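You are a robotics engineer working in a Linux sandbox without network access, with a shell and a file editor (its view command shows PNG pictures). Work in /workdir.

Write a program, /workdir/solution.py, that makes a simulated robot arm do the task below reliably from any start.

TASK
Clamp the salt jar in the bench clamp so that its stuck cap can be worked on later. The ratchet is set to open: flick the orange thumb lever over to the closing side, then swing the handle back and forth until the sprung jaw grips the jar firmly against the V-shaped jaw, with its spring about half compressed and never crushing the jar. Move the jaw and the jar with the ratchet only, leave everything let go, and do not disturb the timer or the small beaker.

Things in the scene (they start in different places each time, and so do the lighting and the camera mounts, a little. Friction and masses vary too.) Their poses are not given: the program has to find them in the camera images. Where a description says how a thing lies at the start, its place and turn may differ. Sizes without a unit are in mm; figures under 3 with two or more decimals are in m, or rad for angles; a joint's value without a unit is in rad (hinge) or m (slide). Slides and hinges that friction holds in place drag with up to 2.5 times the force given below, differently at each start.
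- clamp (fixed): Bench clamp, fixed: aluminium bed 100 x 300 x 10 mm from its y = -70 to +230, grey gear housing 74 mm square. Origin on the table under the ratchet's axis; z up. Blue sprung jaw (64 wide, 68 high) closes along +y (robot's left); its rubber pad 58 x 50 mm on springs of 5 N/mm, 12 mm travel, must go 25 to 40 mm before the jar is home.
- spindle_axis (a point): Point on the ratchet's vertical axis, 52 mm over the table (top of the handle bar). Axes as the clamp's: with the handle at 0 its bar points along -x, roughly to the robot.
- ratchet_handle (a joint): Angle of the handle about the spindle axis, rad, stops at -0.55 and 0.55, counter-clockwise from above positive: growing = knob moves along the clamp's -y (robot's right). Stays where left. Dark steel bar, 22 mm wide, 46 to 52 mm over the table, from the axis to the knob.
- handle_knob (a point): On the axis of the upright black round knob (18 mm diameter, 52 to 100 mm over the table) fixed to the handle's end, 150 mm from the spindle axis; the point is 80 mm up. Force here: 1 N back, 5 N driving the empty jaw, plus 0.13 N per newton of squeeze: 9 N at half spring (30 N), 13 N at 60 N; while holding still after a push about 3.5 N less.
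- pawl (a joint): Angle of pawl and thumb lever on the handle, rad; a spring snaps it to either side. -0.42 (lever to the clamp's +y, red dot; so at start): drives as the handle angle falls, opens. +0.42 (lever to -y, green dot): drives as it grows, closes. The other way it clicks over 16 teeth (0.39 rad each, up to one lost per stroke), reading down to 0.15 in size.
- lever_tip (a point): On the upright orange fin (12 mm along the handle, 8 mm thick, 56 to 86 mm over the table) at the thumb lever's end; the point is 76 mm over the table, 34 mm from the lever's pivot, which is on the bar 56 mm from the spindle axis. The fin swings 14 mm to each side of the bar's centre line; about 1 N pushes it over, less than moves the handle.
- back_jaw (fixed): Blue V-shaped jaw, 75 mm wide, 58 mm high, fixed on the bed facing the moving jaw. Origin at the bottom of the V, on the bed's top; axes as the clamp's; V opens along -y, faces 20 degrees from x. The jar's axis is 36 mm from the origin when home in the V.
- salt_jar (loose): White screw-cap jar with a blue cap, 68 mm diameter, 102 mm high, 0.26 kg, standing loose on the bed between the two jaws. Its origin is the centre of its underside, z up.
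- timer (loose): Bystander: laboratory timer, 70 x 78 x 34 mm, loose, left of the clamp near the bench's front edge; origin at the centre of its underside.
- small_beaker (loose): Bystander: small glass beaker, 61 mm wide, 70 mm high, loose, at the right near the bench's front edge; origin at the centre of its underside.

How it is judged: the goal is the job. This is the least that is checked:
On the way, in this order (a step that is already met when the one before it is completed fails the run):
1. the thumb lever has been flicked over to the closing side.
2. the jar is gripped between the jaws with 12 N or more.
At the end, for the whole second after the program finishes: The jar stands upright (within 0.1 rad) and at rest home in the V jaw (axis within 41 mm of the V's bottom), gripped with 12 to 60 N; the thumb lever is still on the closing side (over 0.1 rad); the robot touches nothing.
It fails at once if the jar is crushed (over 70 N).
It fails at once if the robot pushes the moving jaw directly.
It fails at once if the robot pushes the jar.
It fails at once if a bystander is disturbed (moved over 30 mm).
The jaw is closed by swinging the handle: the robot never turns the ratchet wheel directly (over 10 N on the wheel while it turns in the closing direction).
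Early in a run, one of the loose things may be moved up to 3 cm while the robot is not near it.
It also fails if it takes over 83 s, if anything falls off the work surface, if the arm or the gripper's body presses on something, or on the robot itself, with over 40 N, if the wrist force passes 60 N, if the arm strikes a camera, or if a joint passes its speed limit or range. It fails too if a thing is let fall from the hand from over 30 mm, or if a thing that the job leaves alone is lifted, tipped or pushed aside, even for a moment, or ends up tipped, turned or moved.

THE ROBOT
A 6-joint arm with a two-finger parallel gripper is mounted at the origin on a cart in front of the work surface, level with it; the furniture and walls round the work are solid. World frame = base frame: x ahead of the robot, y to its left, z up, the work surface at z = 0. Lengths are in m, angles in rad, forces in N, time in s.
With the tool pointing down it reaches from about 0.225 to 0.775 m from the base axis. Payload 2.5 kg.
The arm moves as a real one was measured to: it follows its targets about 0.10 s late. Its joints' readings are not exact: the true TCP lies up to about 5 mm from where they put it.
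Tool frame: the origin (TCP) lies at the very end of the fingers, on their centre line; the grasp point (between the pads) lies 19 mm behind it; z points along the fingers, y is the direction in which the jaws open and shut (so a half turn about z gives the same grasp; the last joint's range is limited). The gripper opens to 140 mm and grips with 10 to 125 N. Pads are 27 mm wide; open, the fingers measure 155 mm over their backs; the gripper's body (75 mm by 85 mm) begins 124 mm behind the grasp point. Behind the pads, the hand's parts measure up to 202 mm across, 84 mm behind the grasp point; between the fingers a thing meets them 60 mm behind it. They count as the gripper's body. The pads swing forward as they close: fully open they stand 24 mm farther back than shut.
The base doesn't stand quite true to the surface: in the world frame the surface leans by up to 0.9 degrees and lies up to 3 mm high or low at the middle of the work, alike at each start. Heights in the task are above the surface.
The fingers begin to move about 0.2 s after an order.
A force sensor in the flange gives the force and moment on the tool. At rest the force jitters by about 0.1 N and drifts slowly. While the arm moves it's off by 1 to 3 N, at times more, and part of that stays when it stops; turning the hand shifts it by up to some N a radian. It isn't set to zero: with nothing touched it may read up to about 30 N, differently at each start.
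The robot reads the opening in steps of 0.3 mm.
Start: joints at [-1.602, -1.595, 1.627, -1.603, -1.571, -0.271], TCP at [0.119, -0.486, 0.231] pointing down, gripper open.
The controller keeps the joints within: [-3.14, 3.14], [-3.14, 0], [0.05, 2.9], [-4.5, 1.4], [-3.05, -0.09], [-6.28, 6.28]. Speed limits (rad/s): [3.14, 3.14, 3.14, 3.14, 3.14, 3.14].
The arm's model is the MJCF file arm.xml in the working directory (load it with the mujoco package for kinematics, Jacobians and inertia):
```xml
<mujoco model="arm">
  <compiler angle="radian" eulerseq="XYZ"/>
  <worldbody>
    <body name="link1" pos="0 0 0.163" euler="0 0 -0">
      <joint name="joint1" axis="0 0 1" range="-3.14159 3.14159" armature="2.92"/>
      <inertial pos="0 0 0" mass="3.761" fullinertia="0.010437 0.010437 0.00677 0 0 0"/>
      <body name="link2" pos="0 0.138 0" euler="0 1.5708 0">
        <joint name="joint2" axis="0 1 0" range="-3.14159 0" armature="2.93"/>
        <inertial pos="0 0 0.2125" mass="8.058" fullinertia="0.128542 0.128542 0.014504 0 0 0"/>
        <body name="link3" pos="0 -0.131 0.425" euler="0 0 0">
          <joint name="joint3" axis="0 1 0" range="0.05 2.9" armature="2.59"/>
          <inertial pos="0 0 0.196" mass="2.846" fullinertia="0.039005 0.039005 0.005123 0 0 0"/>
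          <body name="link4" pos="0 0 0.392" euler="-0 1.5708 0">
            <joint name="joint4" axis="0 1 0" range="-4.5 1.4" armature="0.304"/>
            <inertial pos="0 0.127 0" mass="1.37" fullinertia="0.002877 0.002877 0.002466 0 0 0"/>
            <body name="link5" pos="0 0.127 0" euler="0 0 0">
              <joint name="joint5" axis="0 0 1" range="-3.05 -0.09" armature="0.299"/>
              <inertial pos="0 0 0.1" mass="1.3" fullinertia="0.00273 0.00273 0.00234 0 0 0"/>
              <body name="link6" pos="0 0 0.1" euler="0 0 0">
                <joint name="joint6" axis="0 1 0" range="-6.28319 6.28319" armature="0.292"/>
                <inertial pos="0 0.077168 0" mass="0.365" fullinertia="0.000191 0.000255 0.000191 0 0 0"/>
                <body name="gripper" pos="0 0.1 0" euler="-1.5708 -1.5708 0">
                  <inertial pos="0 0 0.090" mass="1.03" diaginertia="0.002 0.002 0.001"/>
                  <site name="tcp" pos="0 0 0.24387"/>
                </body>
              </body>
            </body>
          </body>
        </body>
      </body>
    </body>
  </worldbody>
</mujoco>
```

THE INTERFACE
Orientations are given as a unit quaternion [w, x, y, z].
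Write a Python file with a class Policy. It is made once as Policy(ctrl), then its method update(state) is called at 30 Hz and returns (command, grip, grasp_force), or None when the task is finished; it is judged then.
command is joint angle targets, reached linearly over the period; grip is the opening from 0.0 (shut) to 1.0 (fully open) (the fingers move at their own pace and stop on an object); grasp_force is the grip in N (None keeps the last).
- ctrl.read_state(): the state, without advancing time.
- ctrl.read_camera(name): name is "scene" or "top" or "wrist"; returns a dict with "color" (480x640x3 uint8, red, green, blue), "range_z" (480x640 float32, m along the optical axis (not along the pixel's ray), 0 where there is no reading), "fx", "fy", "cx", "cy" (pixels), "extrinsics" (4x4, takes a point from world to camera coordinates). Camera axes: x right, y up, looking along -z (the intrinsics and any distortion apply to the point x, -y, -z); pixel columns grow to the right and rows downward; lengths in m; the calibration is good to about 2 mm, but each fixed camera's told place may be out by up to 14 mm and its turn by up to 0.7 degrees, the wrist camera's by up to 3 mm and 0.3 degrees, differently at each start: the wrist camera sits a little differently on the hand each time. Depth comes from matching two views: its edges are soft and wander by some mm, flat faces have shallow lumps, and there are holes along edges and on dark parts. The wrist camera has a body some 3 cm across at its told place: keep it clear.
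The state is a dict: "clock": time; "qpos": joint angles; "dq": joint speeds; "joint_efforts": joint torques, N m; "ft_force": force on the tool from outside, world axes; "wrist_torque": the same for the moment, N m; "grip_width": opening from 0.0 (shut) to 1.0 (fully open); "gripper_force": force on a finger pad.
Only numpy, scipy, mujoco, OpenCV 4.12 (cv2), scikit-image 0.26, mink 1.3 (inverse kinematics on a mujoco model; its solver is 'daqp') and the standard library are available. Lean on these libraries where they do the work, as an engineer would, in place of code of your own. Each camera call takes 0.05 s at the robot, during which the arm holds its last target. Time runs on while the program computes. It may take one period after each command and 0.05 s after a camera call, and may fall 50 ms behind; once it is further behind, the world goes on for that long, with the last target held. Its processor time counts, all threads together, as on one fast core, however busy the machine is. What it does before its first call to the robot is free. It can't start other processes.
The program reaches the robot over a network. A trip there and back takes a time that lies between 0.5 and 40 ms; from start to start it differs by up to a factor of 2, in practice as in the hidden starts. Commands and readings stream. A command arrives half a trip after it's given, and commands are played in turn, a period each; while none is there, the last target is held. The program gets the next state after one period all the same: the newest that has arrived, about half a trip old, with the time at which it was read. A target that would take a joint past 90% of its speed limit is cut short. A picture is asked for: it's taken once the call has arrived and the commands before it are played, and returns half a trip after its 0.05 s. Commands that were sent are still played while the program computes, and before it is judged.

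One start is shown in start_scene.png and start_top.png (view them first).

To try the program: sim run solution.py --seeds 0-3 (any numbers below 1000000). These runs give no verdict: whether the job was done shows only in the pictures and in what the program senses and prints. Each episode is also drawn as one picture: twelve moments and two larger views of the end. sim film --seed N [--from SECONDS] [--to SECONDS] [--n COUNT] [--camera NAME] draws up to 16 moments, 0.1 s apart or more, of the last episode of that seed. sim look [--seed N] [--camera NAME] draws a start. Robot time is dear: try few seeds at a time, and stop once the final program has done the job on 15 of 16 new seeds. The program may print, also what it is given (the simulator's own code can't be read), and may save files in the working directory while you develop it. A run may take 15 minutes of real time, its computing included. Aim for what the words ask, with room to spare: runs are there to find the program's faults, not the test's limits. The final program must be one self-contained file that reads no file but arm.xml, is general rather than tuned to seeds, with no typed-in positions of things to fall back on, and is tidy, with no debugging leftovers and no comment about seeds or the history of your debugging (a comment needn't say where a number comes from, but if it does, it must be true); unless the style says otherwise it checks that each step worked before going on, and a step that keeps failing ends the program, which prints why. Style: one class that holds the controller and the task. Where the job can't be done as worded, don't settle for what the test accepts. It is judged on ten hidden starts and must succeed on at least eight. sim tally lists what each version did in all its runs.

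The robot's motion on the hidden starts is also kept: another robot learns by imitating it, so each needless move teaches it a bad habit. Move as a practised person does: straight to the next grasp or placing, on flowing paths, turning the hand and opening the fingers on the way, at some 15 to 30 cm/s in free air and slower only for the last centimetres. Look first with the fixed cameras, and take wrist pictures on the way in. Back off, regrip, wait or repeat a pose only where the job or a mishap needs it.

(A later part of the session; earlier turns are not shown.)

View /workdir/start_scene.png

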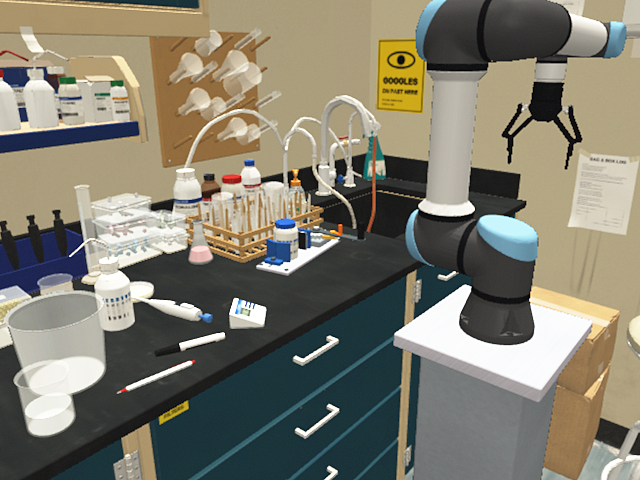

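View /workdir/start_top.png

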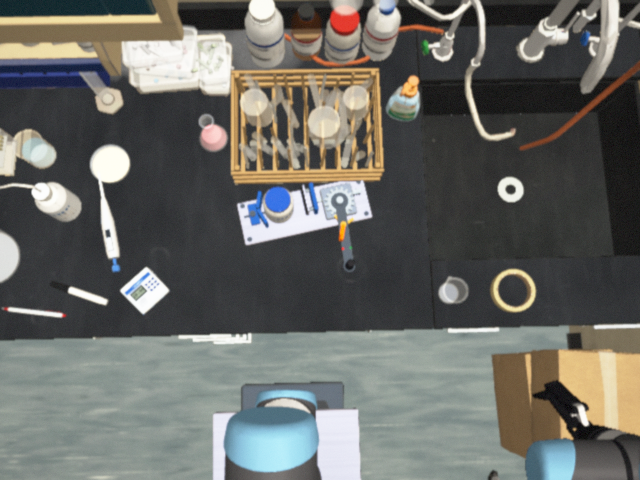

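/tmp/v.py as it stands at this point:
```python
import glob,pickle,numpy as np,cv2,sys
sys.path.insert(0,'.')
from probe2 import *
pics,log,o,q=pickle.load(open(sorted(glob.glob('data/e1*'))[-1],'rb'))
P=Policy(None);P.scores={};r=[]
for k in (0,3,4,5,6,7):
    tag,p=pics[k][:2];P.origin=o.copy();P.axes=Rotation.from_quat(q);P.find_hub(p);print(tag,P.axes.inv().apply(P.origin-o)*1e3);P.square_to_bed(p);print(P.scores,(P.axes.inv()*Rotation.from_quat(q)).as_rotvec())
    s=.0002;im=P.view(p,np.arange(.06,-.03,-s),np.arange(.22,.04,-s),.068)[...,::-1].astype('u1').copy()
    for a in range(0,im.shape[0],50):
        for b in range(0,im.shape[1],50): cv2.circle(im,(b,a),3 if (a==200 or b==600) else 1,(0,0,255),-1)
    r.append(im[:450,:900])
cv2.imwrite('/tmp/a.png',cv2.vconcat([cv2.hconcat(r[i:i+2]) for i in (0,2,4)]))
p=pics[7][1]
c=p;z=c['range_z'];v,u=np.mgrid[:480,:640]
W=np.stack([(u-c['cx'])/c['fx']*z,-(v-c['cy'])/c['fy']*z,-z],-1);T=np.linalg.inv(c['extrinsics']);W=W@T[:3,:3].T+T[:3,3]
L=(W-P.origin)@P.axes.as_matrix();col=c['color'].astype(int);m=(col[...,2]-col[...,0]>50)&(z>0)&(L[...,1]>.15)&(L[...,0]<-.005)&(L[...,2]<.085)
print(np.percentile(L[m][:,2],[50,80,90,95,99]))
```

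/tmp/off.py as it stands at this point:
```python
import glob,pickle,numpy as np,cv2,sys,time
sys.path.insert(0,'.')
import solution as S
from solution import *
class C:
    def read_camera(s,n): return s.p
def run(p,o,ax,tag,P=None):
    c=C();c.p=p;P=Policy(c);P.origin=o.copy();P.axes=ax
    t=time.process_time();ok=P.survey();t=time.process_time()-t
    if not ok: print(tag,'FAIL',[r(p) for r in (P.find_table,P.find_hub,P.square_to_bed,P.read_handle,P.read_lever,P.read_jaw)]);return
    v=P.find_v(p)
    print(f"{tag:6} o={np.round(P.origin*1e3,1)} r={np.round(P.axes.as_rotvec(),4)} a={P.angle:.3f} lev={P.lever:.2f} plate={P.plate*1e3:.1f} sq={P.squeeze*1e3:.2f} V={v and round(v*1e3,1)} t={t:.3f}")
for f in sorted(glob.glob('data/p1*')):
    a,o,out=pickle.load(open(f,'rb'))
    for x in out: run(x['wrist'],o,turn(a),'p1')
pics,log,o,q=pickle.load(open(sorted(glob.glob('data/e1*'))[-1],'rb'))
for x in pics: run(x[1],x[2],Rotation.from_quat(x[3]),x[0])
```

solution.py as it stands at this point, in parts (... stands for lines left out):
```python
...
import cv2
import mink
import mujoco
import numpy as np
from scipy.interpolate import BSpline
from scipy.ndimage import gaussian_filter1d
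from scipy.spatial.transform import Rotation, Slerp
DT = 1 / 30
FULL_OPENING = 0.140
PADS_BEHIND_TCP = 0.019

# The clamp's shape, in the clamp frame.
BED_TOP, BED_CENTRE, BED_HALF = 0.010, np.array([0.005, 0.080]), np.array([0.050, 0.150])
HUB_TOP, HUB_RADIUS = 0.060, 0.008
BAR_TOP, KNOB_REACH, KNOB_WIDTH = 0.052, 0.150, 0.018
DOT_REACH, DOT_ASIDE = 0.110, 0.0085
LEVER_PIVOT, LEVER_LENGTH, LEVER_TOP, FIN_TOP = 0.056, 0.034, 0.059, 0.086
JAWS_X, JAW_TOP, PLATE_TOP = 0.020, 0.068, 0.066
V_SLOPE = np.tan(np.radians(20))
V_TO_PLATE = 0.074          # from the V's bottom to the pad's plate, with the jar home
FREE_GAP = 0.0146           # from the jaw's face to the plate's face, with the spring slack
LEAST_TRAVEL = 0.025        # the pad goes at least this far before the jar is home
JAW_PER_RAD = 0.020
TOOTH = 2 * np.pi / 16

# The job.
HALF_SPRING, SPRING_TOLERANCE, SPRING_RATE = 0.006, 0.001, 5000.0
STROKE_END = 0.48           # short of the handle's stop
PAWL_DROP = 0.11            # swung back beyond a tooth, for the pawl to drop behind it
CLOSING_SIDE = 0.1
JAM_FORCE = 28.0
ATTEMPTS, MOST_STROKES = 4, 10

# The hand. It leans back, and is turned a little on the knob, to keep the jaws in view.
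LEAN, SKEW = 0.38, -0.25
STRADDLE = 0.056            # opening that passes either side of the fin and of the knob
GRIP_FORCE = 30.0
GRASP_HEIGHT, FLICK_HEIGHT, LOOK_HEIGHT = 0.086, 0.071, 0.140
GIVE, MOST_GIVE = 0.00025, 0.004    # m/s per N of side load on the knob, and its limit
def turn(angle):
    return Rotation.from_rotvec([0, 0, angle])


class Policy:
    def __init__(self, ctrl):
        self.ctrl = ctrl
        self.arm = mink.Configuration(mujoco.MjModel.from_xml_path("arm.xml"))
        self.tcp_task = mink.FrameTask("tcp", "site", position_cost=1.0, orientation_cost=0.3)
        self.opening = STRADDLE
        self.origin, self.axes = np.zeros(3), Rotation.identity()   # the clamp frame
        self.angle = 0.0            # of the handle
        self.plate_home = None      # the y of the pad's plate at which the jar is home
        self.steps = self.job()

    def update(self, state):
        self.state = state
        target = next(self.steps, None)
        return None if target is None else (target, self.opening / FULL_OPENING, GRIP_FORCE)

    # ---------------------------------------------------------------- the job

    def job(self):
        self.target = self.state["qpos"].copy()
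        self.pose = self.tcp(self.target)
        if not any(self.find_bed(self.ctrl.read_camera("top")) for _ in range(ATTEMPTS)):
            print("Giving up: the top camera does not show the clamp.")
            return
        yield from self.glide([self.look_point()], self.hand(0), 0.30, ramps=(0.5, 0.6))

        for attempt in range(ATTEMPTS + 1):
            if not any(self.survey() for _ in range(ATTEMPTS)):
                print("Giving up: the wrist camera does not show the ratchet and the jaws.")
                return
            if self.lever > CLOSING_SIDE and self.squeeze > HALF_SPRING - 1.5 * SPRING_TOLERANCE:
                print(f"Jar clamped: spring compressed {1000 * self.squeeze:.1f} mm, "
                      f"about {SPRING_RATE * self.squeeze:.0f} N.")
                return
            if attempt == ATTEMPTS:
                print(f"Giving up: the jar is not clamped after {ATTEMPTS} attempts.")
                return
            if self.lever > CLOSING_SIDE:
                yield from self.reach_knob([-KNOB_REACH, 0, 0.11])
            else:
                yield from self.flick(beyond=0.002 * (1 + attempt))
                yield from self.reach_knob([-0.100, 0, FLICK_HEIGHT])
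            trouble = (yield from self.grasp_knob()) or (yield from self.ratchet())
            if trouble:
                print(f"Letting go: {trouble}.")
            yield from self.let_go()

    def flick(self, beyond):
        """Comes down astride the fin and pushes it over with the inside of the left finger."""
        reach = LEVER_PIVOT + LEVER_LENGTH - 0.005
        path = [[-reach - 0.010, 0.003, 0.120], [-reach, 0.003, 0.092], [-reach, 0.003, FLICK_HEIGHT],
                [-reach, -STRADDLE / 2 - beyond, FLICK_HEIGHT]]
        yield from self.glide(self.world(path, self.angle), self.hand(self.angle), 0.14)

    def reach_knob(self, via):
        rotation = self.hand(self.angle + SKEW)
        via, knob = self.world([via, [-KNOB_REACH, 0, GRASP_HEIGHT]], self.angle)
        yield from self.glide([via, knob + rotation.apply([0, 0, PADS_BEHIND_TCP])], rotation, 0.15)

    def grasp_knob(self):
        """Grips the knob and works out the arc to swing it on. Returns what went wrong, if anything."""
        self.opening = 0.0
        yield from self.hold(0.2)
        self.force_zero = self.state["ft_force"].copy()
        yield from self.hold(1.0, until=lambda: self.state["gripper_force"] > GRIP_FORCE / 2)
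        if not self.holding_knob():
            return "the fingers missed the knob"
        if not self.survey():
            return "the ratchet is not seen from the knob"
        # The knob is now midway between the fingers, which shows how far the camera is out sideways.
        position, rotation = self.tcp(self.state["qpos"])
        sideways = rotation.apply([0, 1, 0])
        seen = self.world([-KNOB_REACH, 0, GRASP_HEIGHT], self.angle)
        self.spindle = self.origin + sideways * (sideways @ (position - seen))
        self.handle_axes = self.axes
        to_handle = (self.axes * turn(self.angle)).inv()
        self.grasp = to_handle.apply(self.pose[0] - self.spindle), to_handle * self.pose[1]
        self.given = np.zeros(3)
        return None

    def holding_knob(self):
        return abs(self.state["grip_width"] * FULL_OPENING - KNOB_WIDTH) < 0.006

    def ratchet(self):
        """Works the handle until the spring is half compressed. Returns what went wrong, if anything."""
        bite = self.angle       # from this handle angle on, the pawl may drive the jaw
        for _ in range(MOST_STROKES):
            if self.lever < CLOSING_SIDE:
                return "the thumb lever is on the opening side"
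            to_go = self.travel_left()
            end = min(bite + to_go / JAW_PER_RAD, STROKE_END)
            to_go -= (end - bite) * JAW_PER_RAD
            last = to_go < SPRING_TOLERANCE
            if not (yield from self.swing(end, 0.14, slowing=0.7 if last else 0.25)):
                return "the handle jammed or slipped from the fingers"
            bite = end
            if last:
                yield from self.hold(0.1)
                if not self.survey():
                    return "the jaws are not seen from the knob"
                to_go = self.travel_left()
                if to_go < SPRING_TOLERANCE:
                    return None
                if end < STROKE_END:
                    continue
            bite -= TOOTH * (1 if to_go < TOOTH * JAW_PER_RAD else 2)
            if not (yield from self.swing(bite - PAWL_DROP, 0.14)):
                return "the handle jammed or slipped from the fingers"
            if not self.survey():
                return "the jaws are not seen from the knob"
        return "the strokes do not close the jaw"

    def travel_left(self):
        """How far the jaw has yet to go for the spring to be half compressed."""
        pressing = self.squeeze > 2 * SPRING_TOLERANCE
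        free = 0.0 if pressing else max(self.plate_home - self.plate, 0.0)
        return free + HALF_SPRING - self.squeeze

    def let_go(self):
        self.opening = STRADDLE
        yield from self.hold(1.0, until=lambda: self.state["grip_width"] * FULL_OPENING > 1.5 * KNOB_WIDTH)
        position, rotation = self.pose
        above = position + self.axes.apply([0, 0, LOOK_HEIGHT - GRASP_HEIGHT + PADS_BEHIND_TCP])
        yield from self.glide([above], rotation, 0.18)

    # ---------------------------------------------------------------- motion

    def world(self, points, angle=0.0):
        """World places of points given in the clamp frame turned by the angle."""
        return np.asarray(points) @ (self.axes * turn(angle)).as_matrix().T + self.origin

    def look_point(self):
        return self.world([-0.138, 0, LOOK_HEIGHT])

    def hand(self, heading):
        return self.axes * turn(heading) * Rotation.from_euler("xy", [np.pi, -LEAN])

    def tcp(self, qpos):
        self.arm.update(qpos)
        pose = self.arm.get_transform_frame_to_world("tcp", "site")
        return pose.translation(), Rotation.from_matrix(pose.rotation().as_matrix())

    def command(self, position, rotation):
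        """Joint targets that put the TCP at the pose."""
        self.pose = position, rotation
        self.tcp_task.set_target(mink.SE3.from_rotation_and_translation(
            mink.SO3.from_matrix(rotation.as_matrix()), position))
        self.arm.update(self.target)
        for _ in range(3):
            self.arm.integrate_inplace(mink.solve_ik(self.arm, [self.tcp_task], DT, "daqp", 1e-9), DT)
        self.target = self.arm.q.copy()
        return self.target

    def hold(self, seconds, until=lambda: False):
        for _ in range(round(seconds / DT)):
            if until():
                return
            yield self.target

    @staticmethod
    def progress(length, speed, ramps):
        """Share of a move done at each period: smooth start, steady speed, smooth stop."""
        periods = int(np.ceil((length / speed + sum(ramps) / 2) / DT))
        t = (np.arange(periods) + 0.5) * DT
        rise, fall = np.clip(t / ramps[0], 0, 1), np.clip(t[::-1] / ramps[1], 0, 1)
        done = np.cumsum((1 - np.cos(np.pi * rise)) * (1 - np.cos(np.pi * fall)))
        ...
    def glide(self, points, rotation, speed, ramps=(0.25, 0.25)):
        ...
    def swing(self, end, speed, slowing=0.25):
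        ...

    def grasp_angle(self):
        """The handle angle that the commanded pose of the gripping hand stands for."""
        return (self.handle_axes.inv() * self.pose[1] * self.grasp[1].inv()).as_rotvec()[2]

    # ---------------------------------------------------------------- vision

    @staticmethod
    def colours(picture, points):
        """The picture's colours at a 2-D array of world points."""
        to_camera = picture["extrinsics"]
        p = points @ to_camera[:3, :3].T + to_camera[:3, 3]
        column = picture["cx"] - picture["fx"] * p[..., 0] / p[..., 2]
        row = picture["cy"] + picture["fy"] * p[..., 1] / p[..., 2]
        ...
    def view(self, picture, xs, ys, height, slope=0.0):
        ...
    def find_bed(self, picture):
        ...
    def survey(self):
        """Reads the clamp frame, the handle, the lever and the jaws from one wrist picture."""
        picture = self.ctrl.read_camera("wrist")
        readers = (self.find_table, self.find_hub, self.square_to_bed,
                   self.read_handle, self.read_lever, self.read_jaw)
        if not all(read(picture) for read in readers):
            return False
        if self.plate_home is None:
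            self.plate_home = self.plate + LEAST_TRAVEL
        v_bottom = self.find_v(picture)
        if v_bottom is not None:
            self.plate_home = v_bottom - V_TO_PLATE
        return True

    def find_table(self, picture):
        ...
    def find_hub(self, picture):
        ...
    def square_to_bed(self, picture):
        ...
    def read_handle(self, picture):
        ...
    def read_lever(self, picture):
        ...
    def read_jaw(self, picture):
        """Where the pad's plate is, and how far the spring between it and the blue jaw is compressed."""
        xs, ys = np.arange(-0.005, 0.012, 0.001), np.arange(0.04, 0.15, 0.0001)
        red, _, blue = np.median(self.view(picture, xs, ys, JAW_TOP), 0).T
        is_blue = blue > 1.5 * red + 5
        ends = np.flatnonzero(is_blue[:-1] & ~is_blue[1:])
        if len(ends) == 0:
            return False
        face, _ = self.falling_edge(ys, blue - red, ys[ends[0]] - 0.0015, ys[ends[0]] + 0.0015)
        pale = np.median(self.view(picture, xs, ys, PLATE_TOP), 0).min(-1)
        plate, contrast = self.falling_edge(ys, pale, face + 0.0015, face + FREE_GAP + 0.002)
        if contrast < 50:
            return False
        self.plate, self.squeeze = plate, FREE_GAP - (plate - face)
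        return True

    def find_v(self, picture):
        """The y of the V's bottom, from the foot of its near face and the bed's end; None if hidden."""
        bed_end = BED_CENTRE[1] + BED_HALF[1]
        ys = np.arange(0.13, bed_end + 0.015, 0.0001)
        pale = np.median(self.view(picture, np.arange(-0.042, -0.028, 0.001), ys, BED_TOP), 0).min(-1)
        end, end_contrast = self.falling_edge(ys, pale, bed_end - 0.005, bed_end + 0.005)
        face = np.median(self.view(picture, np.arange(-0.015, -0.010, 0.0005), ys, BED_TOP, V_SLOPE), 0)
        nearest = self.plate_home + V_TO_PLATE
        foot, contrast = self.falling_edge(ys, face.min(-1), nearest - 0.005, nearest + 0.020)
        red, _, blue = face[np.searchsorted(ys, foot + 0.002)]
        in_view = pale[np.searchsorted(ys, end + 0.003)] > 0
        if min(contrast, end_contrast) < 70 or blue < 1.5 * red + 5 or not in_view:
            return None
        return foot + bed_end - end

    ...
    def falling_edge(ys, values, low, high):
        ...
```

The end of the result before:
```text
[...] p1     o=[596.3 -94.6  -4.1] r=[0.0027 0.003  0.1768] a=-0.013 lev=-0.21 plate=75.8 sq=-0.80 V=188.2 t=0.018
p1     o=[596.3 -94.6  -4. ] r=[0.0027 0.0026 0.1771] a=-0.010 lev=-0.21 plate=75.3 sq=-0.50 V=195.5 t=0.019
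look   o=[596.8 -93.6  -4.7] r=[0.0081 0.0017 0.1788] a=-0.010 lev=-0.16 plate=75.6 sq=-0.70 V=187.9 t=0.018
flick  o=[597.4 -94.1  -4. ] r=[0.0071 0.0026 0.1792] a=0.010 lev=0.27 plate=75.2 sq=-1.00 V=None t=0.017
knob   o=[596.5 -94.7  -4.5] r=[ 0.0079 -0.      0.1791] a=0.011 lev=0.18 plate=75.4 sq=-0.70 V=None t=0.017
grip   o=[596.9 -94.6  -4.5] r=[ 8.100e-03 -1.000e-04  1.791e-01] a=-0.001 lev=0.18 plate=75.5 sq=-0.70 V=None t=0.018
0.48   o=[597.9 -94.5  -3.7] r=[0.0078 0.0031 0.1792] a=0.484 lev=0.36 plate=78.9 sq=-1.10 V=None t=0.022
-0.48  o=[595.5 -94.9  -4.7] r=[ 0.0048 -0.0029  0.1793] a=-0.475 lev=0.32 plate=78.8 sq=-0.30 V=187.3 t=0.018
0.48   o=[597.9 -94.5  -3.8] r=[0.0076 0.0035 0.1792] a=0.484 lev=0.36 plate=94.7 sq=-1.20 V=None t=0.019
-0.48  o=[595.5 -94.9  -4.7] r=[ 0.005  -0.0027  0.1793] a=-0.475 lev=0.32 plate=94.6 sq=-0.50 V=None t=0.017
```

```bash
cd /workdir; python3 - <<'E'
s=open('solution.py').read()
s=s.replace("JAWS_X, JAW_TOP, PLATE_TOP = 0.020, 0.068, 0.066","JAWS_X, JAW_EDGE, PLATE_EDGE = 0.020, 0.067, 0.066    # centre line; heights of the upper front edges")
s=s.replace("ys, JAW_TOP)","ys, JAW_EDGE)").replace("ys, PLATE_TOP)","ys, PLATE_EDGE)")
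s=s.replace("FREE_GAP = 0.0146 ","FREE_GAP = 0.015  ")
s=s.replace("CLOSING_SIDE = 0.1\n","").replace("self.lever > CLOSING_SIDE","self.lever > 0").replace("self.lever < CLOSING_SIDE","self.lever < 0")
s=s.replace("""        self.plate_home = None      # the y of the pad's plate at which the jar is home
""","""        self.plate_start = None     # the y at which the pad's plate was first seen
        self.v_readings = []        # of the y of the V's bottom
""")
s=s.replace("""        pressing = self.squeeze > 2 * SPRING_TOLERANCE
        free = 0.0 if pressing else max(self.plate_home - self.plate, 0.0)
""","""        home = min(self.v_readings) - V_TO_PLATE if self.v_readings else self.plate_start + LEAST_TRAVEL
        pressing = self.squeeze > 2 * SPRING_TOLERANCE
        free = 0.0 if pressing else max(home - self.plate, 0.0)
""")
s=s.replace("""        if self.plate_home is None:
            self.plate_home = self.plate + LEAST_TRAVEL
        v_bottom = self.find_v(picture)
        if v_bottom is not None:
            self.plate_home = v_bottom - V_TO_PLATE
""","""        if self.plate_start is None:
            self.plate_start = self.plate
        self.read_v(picture)
""")
a=s.index("    def find_v");b=s.index("    @staticmethod\n    def falling_edge")
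s=s[:a]+'''    def read_v(self, picture):
        """Notes where the V is, if the foot of its near face and the end of the bed are both in plain view."""
        bed_end = BED_CENTRE[1] + BED_HALF[1]
        ys = np.arange(0.13, bed_end + 0.015, 0.0001)
        pale = np.median(self.view(picture, np.arange(-0.042, -0.028, 0.001), ys, BED_TOP), 0).min(-1)
        end, contrast = self.falling_edge(ys, pale, bed_end - 0.005, bed_end + 0.005)
        if contrast < 70 or np.interp(end + 0.003, ys, pale) == 0:
            return
        nearest = self.plate_start + LEAST_TRAVEL + V_TO_PLATE
        feet = []
        for line in self.view(picture, np.linspace(-0.015, -0.010, 6), ys, BED_TOP, V_SLOPE):
            foot, contrast = self.falling_edge(ys, line.min(-1), nearest - 0.004, nearest + 0.019)
            red, _, blue = line[np.searchsorted(ys, foot + 0.002)]
            if contrast < 70 or blue < 1.5 * red + 5:
                return
            feet.append(foot)
        if np.ptp(feet) < 0.0015:
            self.v_readings.append(np.mean(feet) + bed_end - end)

'''+s[b:]
open('solution.py','w').write(s)
s=open('/tmp/off.py').read().replace("v=P.find_v(p)","v=P.v_readings[-1] if P.v_readings else None").replace("P.axes=ax","P.axes=ax;P.plate_start=.0755")
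open('/tmp/off.py','w').write(s)
E
python3 /tmp/off.py
cat > hook.py <<'E'


import pickle as _pk, time as _tm
_Base = Policy
class _Ctrl:
    def __init__(s,c): s.c=c
    def read_camera(s,n):
        s.last=s.c.read_camera(n); return s.last
class Policy(_Base):
    def __init__(s,c):
        super().__init__(_Ctrl(c)); s.pics=[]; s.log=[]; s.tag='move'
    def survey(s):
        o,q,n=s.origin.copy(),s.axes.as_quat(),len(s.v_readings)
        ok=super().survey(); s.pics.append((s.tag,s.ctrl.last,o,q,s.state['clock']))
        if ok: print(f"t={s.state['clock']:.1f} a={s.angle:+.3f} lev={s.lever:+.2f} plate={s.plate*1e3:.1f} sq={s.squeeze*1e3:.1f} V={np.round(np.array(s.v_readings[n:])*1e3,1)} left={s.travel_left()*1e3:.1f}")
        else: print('survey FAILED')
        return ok
    def swing(s,end,*a,**k):
        s.tag='swing';n=len(s.log);r=yield from super().swing(end,*a,**k);s.tag='still'
        f=np.array([l[3] for l in s.log[n:]] or [[0,0,0]])
        print(f"   swing to {end:+.3f} ok={r} fmin={np.round(f.min(0))} fmax={np.round(f.max(0))} given={np.round(s.given*1e3,1)}")
        return r
    def update(s,st):
        r=super().update(st); f=a=None
        if hasattr(s,'grasp'):
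            a=s.grasp_angle(); f=(s.handle_axes*turn(a)).inv().apply(st['ft_force']-s.force_zero)
        s.log.append((st,s.tag,a,f,s.pose[0]))
        if r is None:
            n=f'data/r_{_tm.time_ns()}.pkl';print(n);_pk.dump((s.pics,s.log),open(n,'wb'))
        return r
E
cat solution.py hook.py > dev.py; sim run dev.py --seeds 0-1
```

```text
p1     o=[580.5  62.   -5.5] r=[-0.0021  0.0032 -0.0127] a=-0.155 lev=-0.39 plate=75.6 sq=-0.10 V=None t=0.023
p1     o=[580.5  62.   -5.4] r=[-0.0021  0.0033 -0.0129] a=-0.155 lev=-0.39 plate=75.5 sq=0.10 V=None t=0.020
p1     o=[596.3 -94.6  -4.1] r=[0.0027 0.003  0.1768] a=-0.013 lev=-0.21 plate=75.8 sq=-0.10 V=None t=0.019
p1     o=[596.3 -94.6  -4. ] r=[0.0027 0.0026 0.1771] a=-0.010 lev=-0.21 plate=75.3 sq=0.20 V=None t=0.022
look   o=[596.8 -93.6  -4.7] r=[0.0081 0.0017 0.1788] a=-0.010 lev=-0.16 plate=75.6 sq=-0.10 V=188.2 t=0.019
flick  o=[597.4 -94.1  -4. ] r=[0.0071 0.0026 0.1792] a=0.010 lev=0.27 plate=75.2 sq=-0.20 V=None t=0.017
knob   o=[596.5 -94.7  -4.5] r=[ 0.0079 -0.      0.1791] a=0.011 lev=0.18 plate=75.4 sq=-0.00 V=None t=0.017
grip   o=[596.9 -94.6  -4.5] r=[ 8.100e-03 -1.000e-04  1.791e-01] a=-0.001 lev=0.18 plate=75.5 sq=-0.00 V=None t=0.016
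0.48   o=[597.9 -94.5  -3.7] r=[0.0078 0.0031 0.1792] a=0.484 lev=0.36 plate=78.9 sq=-0.10 V=None t=0.016
-0.48  o=[595.5 -94.9  -4.7] r=[ 0.0048 -0.0029  0.1793] a=-0.475 lev=0.32 plate=78.8 sq=0.20 V=None t=0.018
0.48   o=[597.9 -94.5  -3.8] r=[0.0076 0.0035 0.1792] a=0.484 lev=0.36 plate=94.7 sq=-0.20 V=None t=0.017
-0.48  o=[595.5 -94.9  -4.7] r=[ 0.005  -0.0027  0.1793] a=-0.475 lev=0.32 plate=94.6 sq=-0.00 V=None t=0.019
seed 0: ran (16.47 s)
  peaks (forces smoothed over 0.04 s; joint_speed as a share of its limit): {'wrist_N': 14.82, 'joint_speed': 0.49}
  printed:
    t=2.4 a=-0.011 lev=-0.15 plate=75.5 sq=-0.1 V=[] left=31.1
    t=4.7 a=-0.002 lev=+0.18 plate=75.5 sq=-0.0 V=[] left=31.0
       swing to +0.480 ok=True fmin=[-6. -1.  2.] fmax=[ 0.  7. 10.] given=[-0.5  0.   0.9]
       swing to -0.415 ok=True fmin=[-3. -6. -7.] fmax=[7. 3. 9.] given=[ 0.  0. -0.]
    t=6.8 a=-0.406 lev=+0.19 plate=78.6 sq=0.1 V=[] left=27.8
       swing to +0.480 ok=True fmin=[-9.  2. -7.] fmax=[ 3. 10.  8.] given=[-0.5  0.   1. ]
       swing to -0.415 ok=True fmin=[-4. -6. -9.] fmax=[5. 3. 6.] given=[ 0.  0. -0.]
    t=9.3 a=-0.406 lev=+0.19 plate=94.3 sq=-0.0 V=[] left=12.2
       swing to +0.305 ok=True fmin=[-9.  1. -8.] fmax=[ 4. 10.  9.] given=[-0.4  0.   0.8]
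    t=10.8 a=+0.299 lev=+0.36 plate=106.4 sq=-0.0 V=[] left=6.0
       swing to +0.480 ok=True fmin=[-2.  1.  1.] fmax=[1. 5. 4.] given=[-0.4  0.   1.2]
       swing to -0.023 ok=True fmin=[-0. -6. -8.] fmax=[6. 2. 5.] given=[0.2 0.  0.5]
    t=12.2 a=-0.013 lev=+0.19 plate=109.9 sq=-0.0 V=[] left=6.0
       swing to +0.387 ok=True fmin=[-9. -1. -6.] fmax=[ 2.  8. 10.] given=[-0.4  0.   1.3]
    t=13.3 a=+0.378 lev=+0.36 plate=110.6 sq=4.9 V=[] left=1.1
       swing to +0.442 ok=True fmin=[-0.  6.  1.] fmax=[1. 7. 3.] given=[-0.4  0.   1.6]
    t=14.0 a=+0.434 lev=+0.36 plate=110.6 sq=5.8 V=[] left=0.2
    t=15.1 a=+0.399 lev=+0.38 plate=110.7 sq=5.7 V=[] left=0.3
    Jar clamped: spring compressed 5.7 mm, about 28 N.
    data/r_1799218763668590584.pkl
seed 1: ran (16.17 s)
  peaks (forces smoothed over 0.04 s; joint_speed as a share of its limit): {'wrist_N': 9.76, 'joint_speed': 0.51}
  printed:
    t=2.8 a=-0.154 lev=-0.31 plate=75.3 sq=-0.1 V=[] left=31.1
    t=5.2 a=-0.163 lev=+0.19 plate=75.4 sq=0.1 V=[] left=30.8
       swing to +0.480 ok=True fmin=[-11.  -1.  -3.] fmax=[ 8. 11. 10.] given=[0.3 0.  0.3]
       swing to -0.415 ok=True fmin=[-10.  -5.  -4.] fmax=[ 8. 10.  7.] given=[-0.2  0.   0.5]
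    t=7.5 a=-0.405 lev=+0.21 plate=78.8 sq=0.1 V=[] left=27.4
       swing to +0.480 ok=True fmin=[-3. -3. -5.] fmax=[ 8. 10.  4.] given=[0.3 0.  0.3]
       swing to -0.415 ok=True fmin=[-8. -4. -4.] fmax=[8. 9. 7.] given=[-0.1  0.   0.5]
    t=10.0 a=-0.403 lev=+0.20 plate=94.4 sq=0.1 V=[] left=11.8
       swing to +0.285 ok=True fmin=[-4. -3. -4.] fmax=[6. 9. 2.] given=[0.3 0.  0.2]
    t=11.4 a=+0.284 lev=+0.37 plate=105.9 sq=-0.0 V=[] left=6.0
       swing to +0.480 ok=True fmin=[-1.  8.  2.] fmax=[ 6. 10.  6.] given=[0.5 0.  0.6]
       swing to -0.023 ok=True fmin=[-10.  -1.  -6.] fmax=[ 8. 10.  7.] given=[0.4 0.  0.7]
    t=12.8 a=-0.006 lev=+0.19 plate=107.4 sq=2.2 V=[] left=3.8
       swing to +0.277 ok=True fmin=[-5. -1. -6.] fmax=[ 5. 12.  5.] given=[0.4 0.  0.6]
    t=13.8 a=+0.271 lev=+0.37 plate=108.1 sq=5.5 V=[] left=0.5
    t=14.8 a=+0.243 lev=+0.38 plate=107.9 sq=5.4 V=[] left=0.6
    Jar clamped: spring compressed 5.4 mm, about 27 N.
    data/r_1799218762942329127.pkl
seed 0 drawn, picture: /workdir/pics/film_11_0.png
seed 1 drawn, picture: /workdir/pics/film_11_1.png
2 run
```

```bash
cd /workdir; cat > /tmp/v.py <<'E'
import glob,pickle,numpy as np,cv2,sys
sys.path.insert(0,'.')
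from solution import *
class C:
    def read_camera(s,n): return s.p
r=[]
for f in sorted(glob.glob('data/r_*'))[-2:]:
    pics,log=pickle.load(open(f,'rb'));row=[]
    for k in (0,2,3,-1):
        tag,p,o,q,t=pics[k];c=C();c.p=p;P=Policy(c);P.origin=o.copy();P.axes=Rotation.from_quat(q);P.plate_start=.0755;P.survey()
        ys=np.arange(0.13,.245,.0001)
        pale = np.median(P.view(p, np.arange(-0.042, -0.028, 0.001), ys, BED_TOP), 0).min(-1)
        print(k,np.round(P.falling_edge(ys,pale,.225,.235),4),[tuple(np.round(P.falling_edge(ys,l.min(-1),.17,.194),4).tolist()) for l in P.view(p,np.linspace(-.017,-.009,5),ys,BED_TOP,V_SLOPE)])
        s=.0003;im=P.view(p,np.arange(.07,-.05,-s),np.arange(.24,.09,-s),.01)[...,::-1].astype('u1').copy()[:400,:500]
        for x in np.arange(.07,-.05,-.01):
            for y in np.arange(.24,.09,-.01): cv2.circle(im,(int((.24-y)/s),int((.07-x)/s)),3 if abs(x)<1e-6 or abs(y-.2)<1e-6 else 1,(0,0,255),-1)
        row.append(im)
    r.append(cv2.hconcat(row))
cv2.imwrite('/tmp/a.png',cv2.vconcat(r))
E
python3 /tmp/v.py
```

View /tmp/a.png

View /workdir/pics/film_11_0.png

```text
0 [  0.229  140.8945] [(0.1883, 4.8594), (0.1873, 81.4375), (0.183, 151.25), (0.1829, 140.6914), (0.1829, 143.123)]
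2 [  0.229  146.5781] [(0.1886, 1.6006), (0.1864, 122.3125), (0.1831, 165.4912), (0.1828, 161.4688), (0.1827, 156.0547)]
3 [  0.229  146.4727] [(0.1883, -0.0859), (0.1872, 119.6172), (0.1832, 165.75), (0.1829, 161.0391), (0.1828, 157.1328)]
-1 [  0.229  141.2031] [(0.1895, 10.8682), (0.1848, 94.2324), (0.1838, 158.4453), (0.1841, 152.498), (0.1838, 153.3369)]
0 [  0.2291 159.4941] [(0.19, 6.4951), (0.1885, 123.0), (0.187, 180.3164), (0.1867, 193.5), (0.187, 186.5625)]
2 [  0.229  154.9766] [(0.1919, 3.2207), (0.1901, 122.9922), (0.1866, 179.2588), (0.1861, 177.9404), (0.1861, 179.291)]
3 [  0.2289 155.4766] [(0.1922, 2.1807), (0.1901, 121.8242), (0.1866, 179.3262), (0.1861, 178.2783), (0.1861, 179.5977)]
-1 [  0.229  153.7305] [(0.1935, 14.9375), (0.1888, 119.7686), (0.1878, 176.2188), (0.1877, 177.7627), (0.1876, 186.4922)]
```

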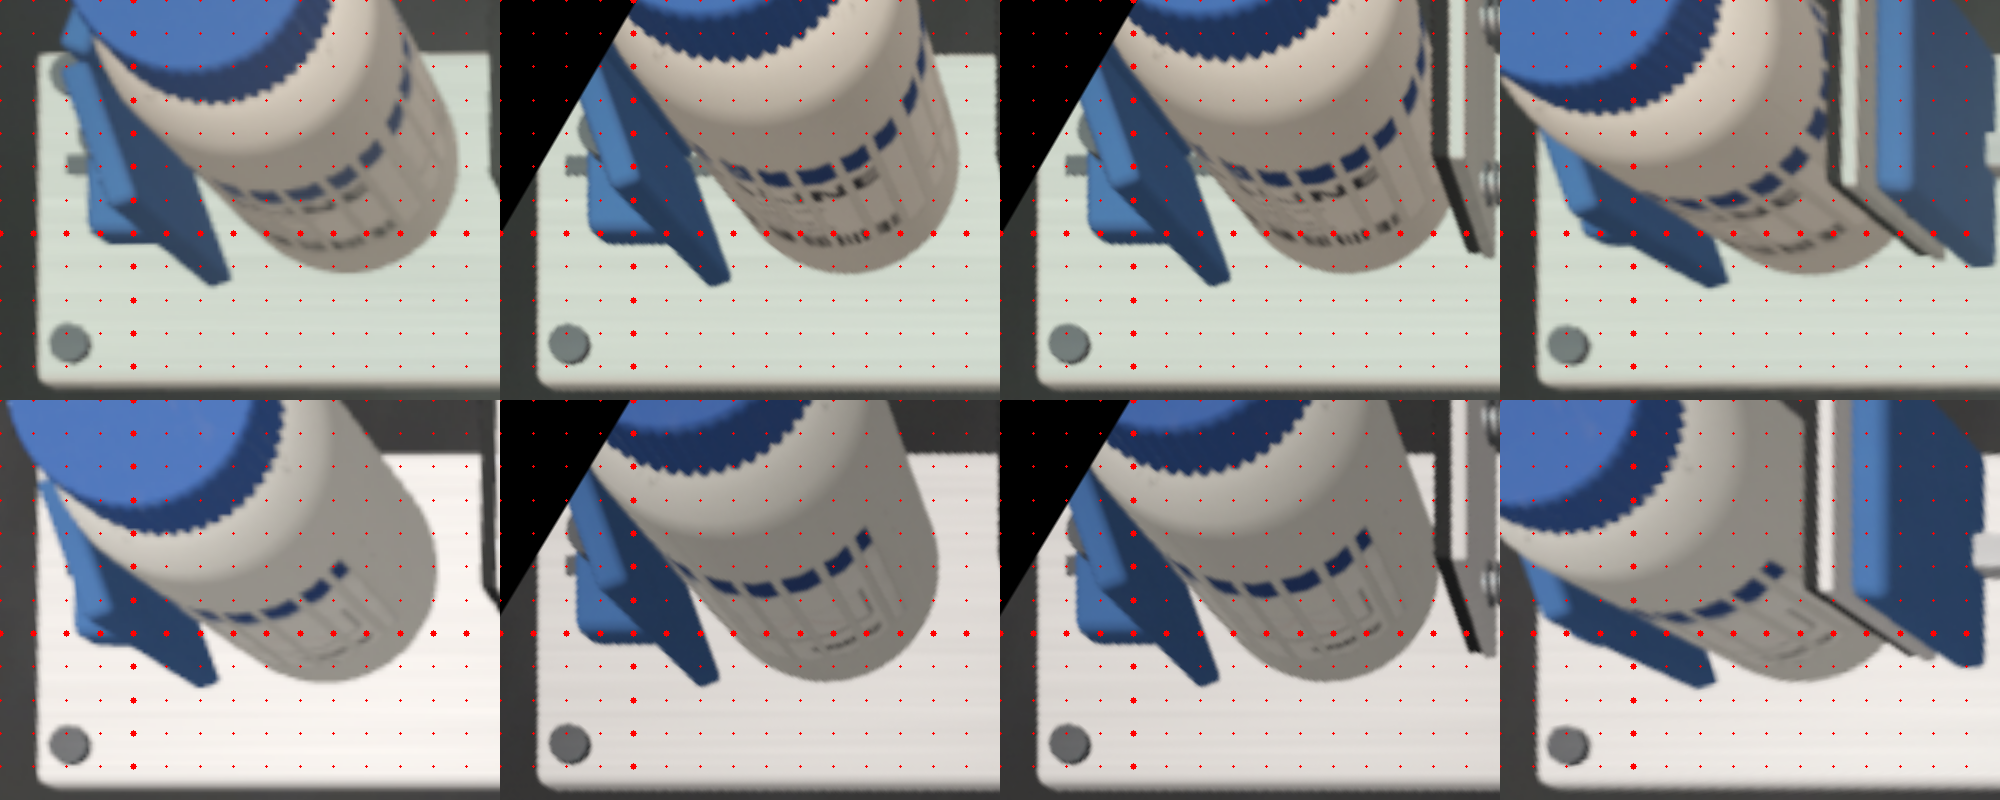

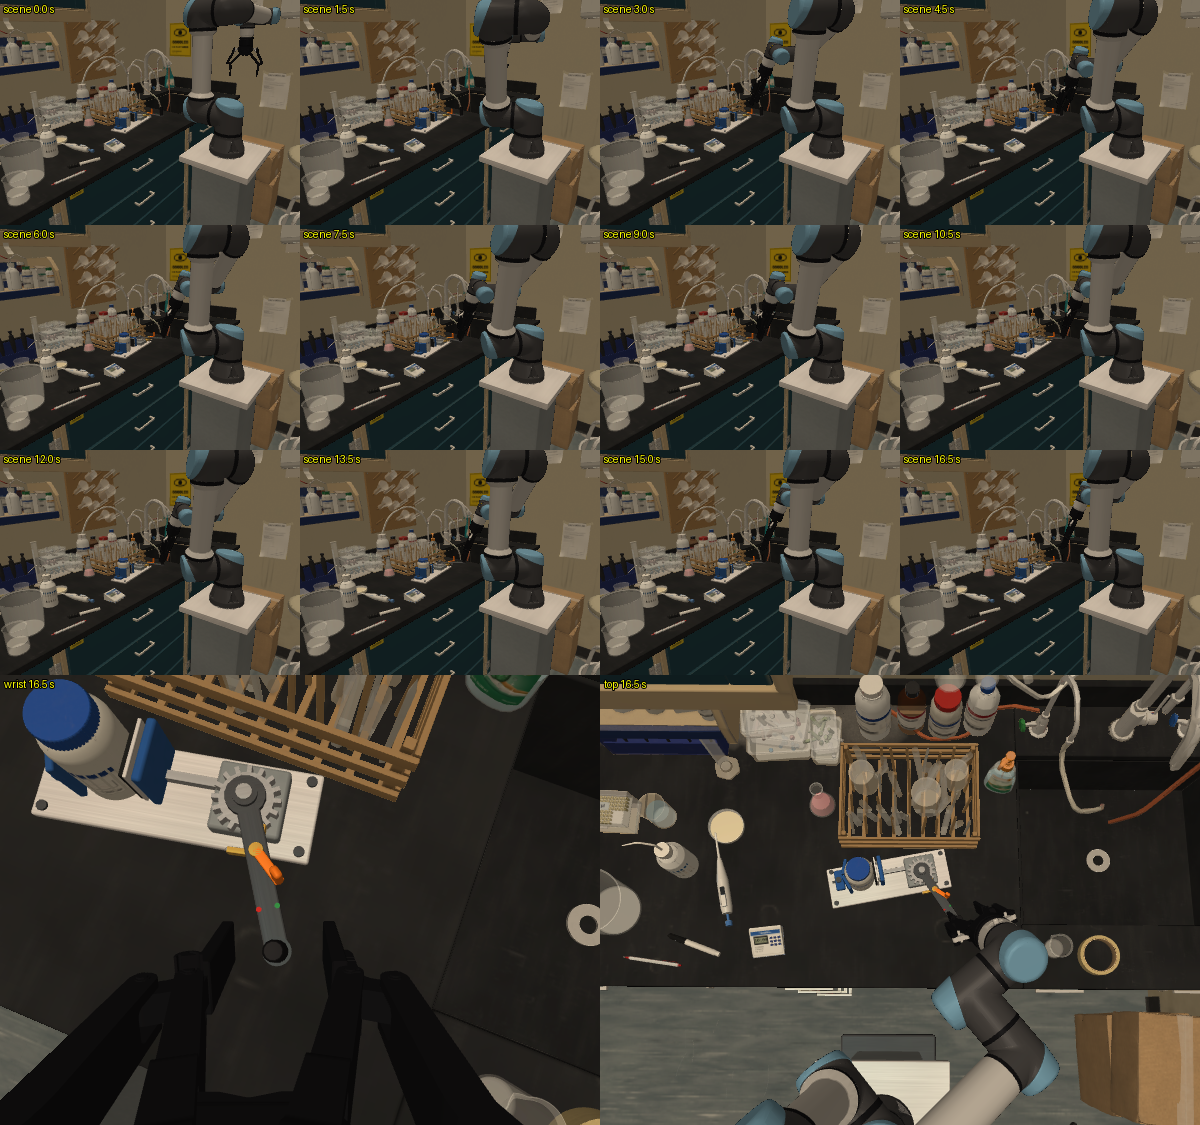

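```bash
cd /workdir; python3 - <<'E'
s=open('solution.py').read()
s=s.replace("np.linspace(-0.015, -0.010, 6)","np.linspace(-0.0115, -0.0065, 6)")
s=s.replace("V_TO_PLATE = 0.074 ","V_TO_PLATE = 0.076 ").replace("PAWL_DROP = 0.11","PAWL_DROP = 0.16")
s=s.replace("nearest - 0.004, nearest + 0.019","nearest - 0.006, nearest + 0.019")
s=s.replace("""                print(f"Jar clamped: spring compressed {1000 * self.squeeze:.1f} mm, "
                      f"about {SPRING_RATE * self.squeeze:.0f} N.")
""","""                self.report()
""")
s=s.replace('''    def flick(self''','''    def report(self):
        grip = f"spring compressed {1000 * self.squeeze:.1f} mm, about {SPRING_RATE * self.squeeze:.0f} N"
        short = self.plate_home() - self.plate
        if short > HOME_TOLERANCE:
            print(f"Not done: the jar is wedged {1000 * short:.1f} mm short of home in the V ({grip}).")
        elif self.squeeze > 1.5 * HALF_SPRING:
            print(f"The jar is clamped, but harder than asked ({grip}).")
        else:
            print(f"The jar is clamped ({grip}).")

    def flick(self''')
s=s.replace('''        home = min(self.v_readings) - V_TO_PLATE if self.v_readings else self.plate_start + LEAST_TRAVEL
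''','').replace("max(home - self.plate","max(self.plate_home() - self.plate")
s=s.replace('''    def let_go(self''','''    def plate_home(self):
        """The y of the pad's plate with the jar home; the least it can be while the V has not been seen."""
        return min(self.v_readings) - V_TO_PLATE if self.v_readings else self.plate_start + LEAST_TRAVEL

    def let_go(self''')
s=s.replace("STROKE_END = 0.48 ","HOME_TOLERANCE = 0.004\nSTROKE_END = 0.48 ")
open('solution.py','w').write(s)
E
cat solution.py hook.py > dev.py; sim run dev.py --seeds 2-5
```

```text
seed 2: ran (15.83 s)
  peaks (forces smoothed over 0.04 s; joint_speed as a share of its limit): {'wrist_N': 9.18, 'joint_speed': 0.51}
  printed:
    t=2.4 a=-0.061 lev=-0.20 plate=75.3 sq=-0.0 V=[189.1] left=43.8
    t=4.7 a=-0.047 lev=+0.18 plate=74.9 sq=0.1 V=[] left=44.1
       swing to +0.480 ok=True fmin=[-10.  -2.  -4.] fmax=[ 3.  9. 10.] given=[-0.2  0.   0.3]
       swing to -0.465 ok=True fmin=[-5. -5. -3.] fmax=[7. 5. 3.] given=[-0.4  0.   0.3]
    t=6.9 a=-0.453 lev=+0.37 plate=77.7 sq=0.2 V=[188.4] left=40.5
       swing to +0.480 ok=True fmin=[-3. -4. -4.] fmax=[6. 6. 4.] given=[-0.2  0.   0.4]
       swing to -0.465 ok=True fmin=[-6. -4. -4.] fmax=[8. 5. 3.] given=[-0.4  0.   0.3]
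    t=9.5 a=-0.450 lev=+0.37 plate=93.3 sq=0.1 V=[188.4] left=25.0
       swing to +0.480 ok=True fmin=[-4. -4. -3.] fmax=[5. 6. 3.] given=[-0.2  0.   0.3]
       swing to -0.465 ok=True fmin=[-5. -5. -3.] fmax=[6. 5. 3.] given=[-0.4  0.   0.4]
    t=12.1 a=-0.453 lev=+0.37 plate=108.8 sq=0.1 V=[188.4] left=9.5
       swing to +0.169 ok=True fmin=[-3. -3. -4.] fmax=[3. 9. 2.] given=[-0.2  0.   0.3]
    t=13.4 a=+0.162 lev=+0.37 plate=111.2 sq=6.7 V=[] left=-0.7
    t=14.4 a=+0.120 lev=+0.39 plate=111.6 sq=6.4 V=[189.4] left=-0.4
    The jar is clamped (spring compressed 6.4 mm, about 32 N).
    data/r_1799218856400539157.pkl
seed 3: ran (15.02 s)
  peaks (forces smoothed over 0.04 s; joint_speed as a share of its limit): {'wrist_N': 11.65, 'joint_speed': 0.53}
  printed:
    t=2.2 a=-0.061 lev=-0.17 plate=75.0 sq=-0.0 V=[184.8] left=39.8
    t=4.6 a=-0.057 lev=+0.19 plate=74.8 sq=0.1 V=[] left=39.9
       swing to +0.480 ok=True fmin=[-6. -0.  1.] fmax=[ 3.  8. 12.] given=[-0.2  0.   1. ]
       swing to -0.465 ok=True fmin=[-4. -4. -8.] fmax=[6. 5. 9.] given=[-0.   0.   0.1]
    t=6.8 a=-0.458 lev=+0.35 plate=78.1 sq=0.2 V=[184.] left=35.7
       swing to +0.480 ok=True fmin=[-8. -2. -8.] fmax=[5. 9. 9.] given=[-0.3  0.   1.1]
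       swing to -0.465 ok=True fmin=[-4. -5. -8.] fmax=[7. 5. 7.] given=[-0.   0.   0.1]
    t=9.4 a=-0.458 lev=+0.36 plate=93.7 sq=0.2 V=[184.] left=20.1
       swing to +0.480 ok=True fmin=[-9. -2. -8.] fmax=[3. 8. 8.] given=[-0.4  0.   1. ]
       swing to -0.073 ok=True fmin=[-3. -3. -7.] fmax=[7. 7. 8.] given=[0.2 0.  0.6]
    t=11.6 a=-0.062 lev=+0.37 plate=106.9 sq=2.1 V=[] left=3.9
       swing to +0.282 ok=True fmin=[-7. -2. -5.] fmax=[2. 9. 9.] given=[-0.2  0.   1.2]
    t=12.6 a=+0.275 lev=+0.38 plate=107.3 sq=5.5 V=[] left=0.5
    t=13.6 a=+0.239 lev=+0.39 plate=107.9 sq=5.3 V=[185.2] left=0.7
    The jar is clamped (spring compressed 5.3 mm, about 26 N).
    data/r_1799218854028753838.pkl
seed 4: ran (15.16 s)
  peaks (forces smoothed over 0.04 s; joint_speed as a share of its limit): {'wrist_N': 14.3, 'joint_speed': 0.51}
  printed:
    t=2.0 a=-0.006 lev=-0.15 plate=75.9 sq=-0.2 V=[180.8] left=35.1
    t=4.4 a=-0.006 lev=+0.18 plate=76.0 sq=-0.1 V=[] left=34.9
       swing to +0.480 ok=True fmin=[-8. -2.  1.] fmax=[ 8.  9. 10.] given=[0.3 0.  0.9]
       swing to -0.465 ok=True fmin=[-11.  -5. -11.] fmax=[ 8.  7. 10.] given=[-0.4  0.  -0. ]
    t=6.6 a=-0.464 lev=+0.33 plate=79.0 sq=-0.1 V=[180.4] left=31.5
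       swing to +0.480 ok=True fmin=[-11.  -3. -13.] fmax=[12.  7.  8.] given=[-0.   0.   0.8]
       swing to -0.465 ok=True fmin=[ -9.  -4. -10.] fmax=[11.  7.  9.] given=[-0.5  0.   0. ]
    t=9.2 a=-0.464 lev=+0.33 plate=94.7 sq=-0.1 V=[180.4] left=15.8
       swing to +0.480 ok=True fmin=[-12.  -4. -12.] fmax=[ 9.  9. 10.] given=[0.3 0.  1.3]
    t=10.9 a=+0.481 lev=+0.36 plate=105.6 sq=4.8 V=[] left=1.2
       swing to -0.073 ok=True fmin=[-7. -2. -9.] fmax=[6. 9. 6.] given=[0.3 0.  0.6]
    t=11.8 a=-0.062 lev=+0.36 plate=105.3 sq=4.8 V=[] left=1.2
       swing to +0.147 ok=True fmin=[-7. -2. -4.] fmax=[ 0. 10.  8.] given=[-0.2  0.   0.8]
    t=12.7 a=+0.143 lev=+0.37 plate=105.3 sq=5.8 V=[] left=0.2
    t=13.8 a=+0.112 lev=+0.38 plate=105.3 sq=5.6 V=[181.4] left=0.4
    The jar is clamped (spring compressed 5.6 mm, about 28 N).
    data/r_1799218855813354162.pkl
seed 5: ran (15.15 s)
  peaks (forces smoothed over 0.04 s; joint_speed as a share of its limit): {'wrist_N': 10.56, 'joint_speed': 0.51}
  printed:
    t=2.6 a=+0.276 lev=-0.32 plate=75.4 sq=-0.0 V=[178.2] left=32.8
    t=5.0 a=+0.291 lev=+0.18 plate=75.4 sq=-0.1 V=[] left=32.9
       swing to +0.480 ok=True fmin=[-6. -1. -1.] fmax=[4. 3. 6.] given=[-0.2  0.   0.2]
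       swing to -0.465 ok=True fmin=[-7. -4. -8.] fmax=[5. 2. 3.] given=[-0.8  0.  -0.4]
    t=6.8 a=-0.479 lev=+0.18 plate=75.4 sq=-0.0 V=[177.3] left=31.9
       swing to +0.480 ok=True fmin=[-12.   0.  -7.] fmax=[8. 8. 7.] given=[-0.8  0.   0. ]
       swing to -0.465 ok=True fmin=[-6. -3. -8.] fmax=[8. 4. 5.] given=[-0.8  0.  -0.5]
    t=9.4 a=-0.479 lev=+0.33 plate=86.4 sq=-0.1 V=[177.4] left=21.0
       swing to +0.480 ok=True fmin=[-10.   0.  -8.] fmax=[ 8. 11.  6.] given=[-0.8  0.   0. ]
       swing to -0.073 ok=True fmin=[-7. -2. -6.] fmax=[9. 5. 6.] given=[-0.7  0.   0.1]
    t=11.6 a=-0.072 lev=+0.34 plate=101.0 sq=0.7 V=[] left=5.6
       swing to +0.366 ok=True fmin=[-6. -0. -7.] fmax=[5. 9. 7.] given=[-0.6  0.   0.4]
    t=12.7 a=+0.355 lev=+0.37 plate=101.8 sq=5.5 V=[] left=0.5
    t=13.8 a=+0.322 lev=+0.38 plate=101.6 sq=5.4 V=[178.9] left=0.6
    The jar is clamped (spring compressed 5.4 mm, about 27 N).
    data/r_1799218854569722626.pkl
seed 2 drawn, picture: /workdir/pics/film_15_2.png
seed 3 drawn, picture: /workdir/pics/film_15_3.png
seed 4 drawn, picture: /workdir/pics/film_15_4.png
seed 5 drawn, picture: /workdir/pics/film_15_5.png
4 run
```

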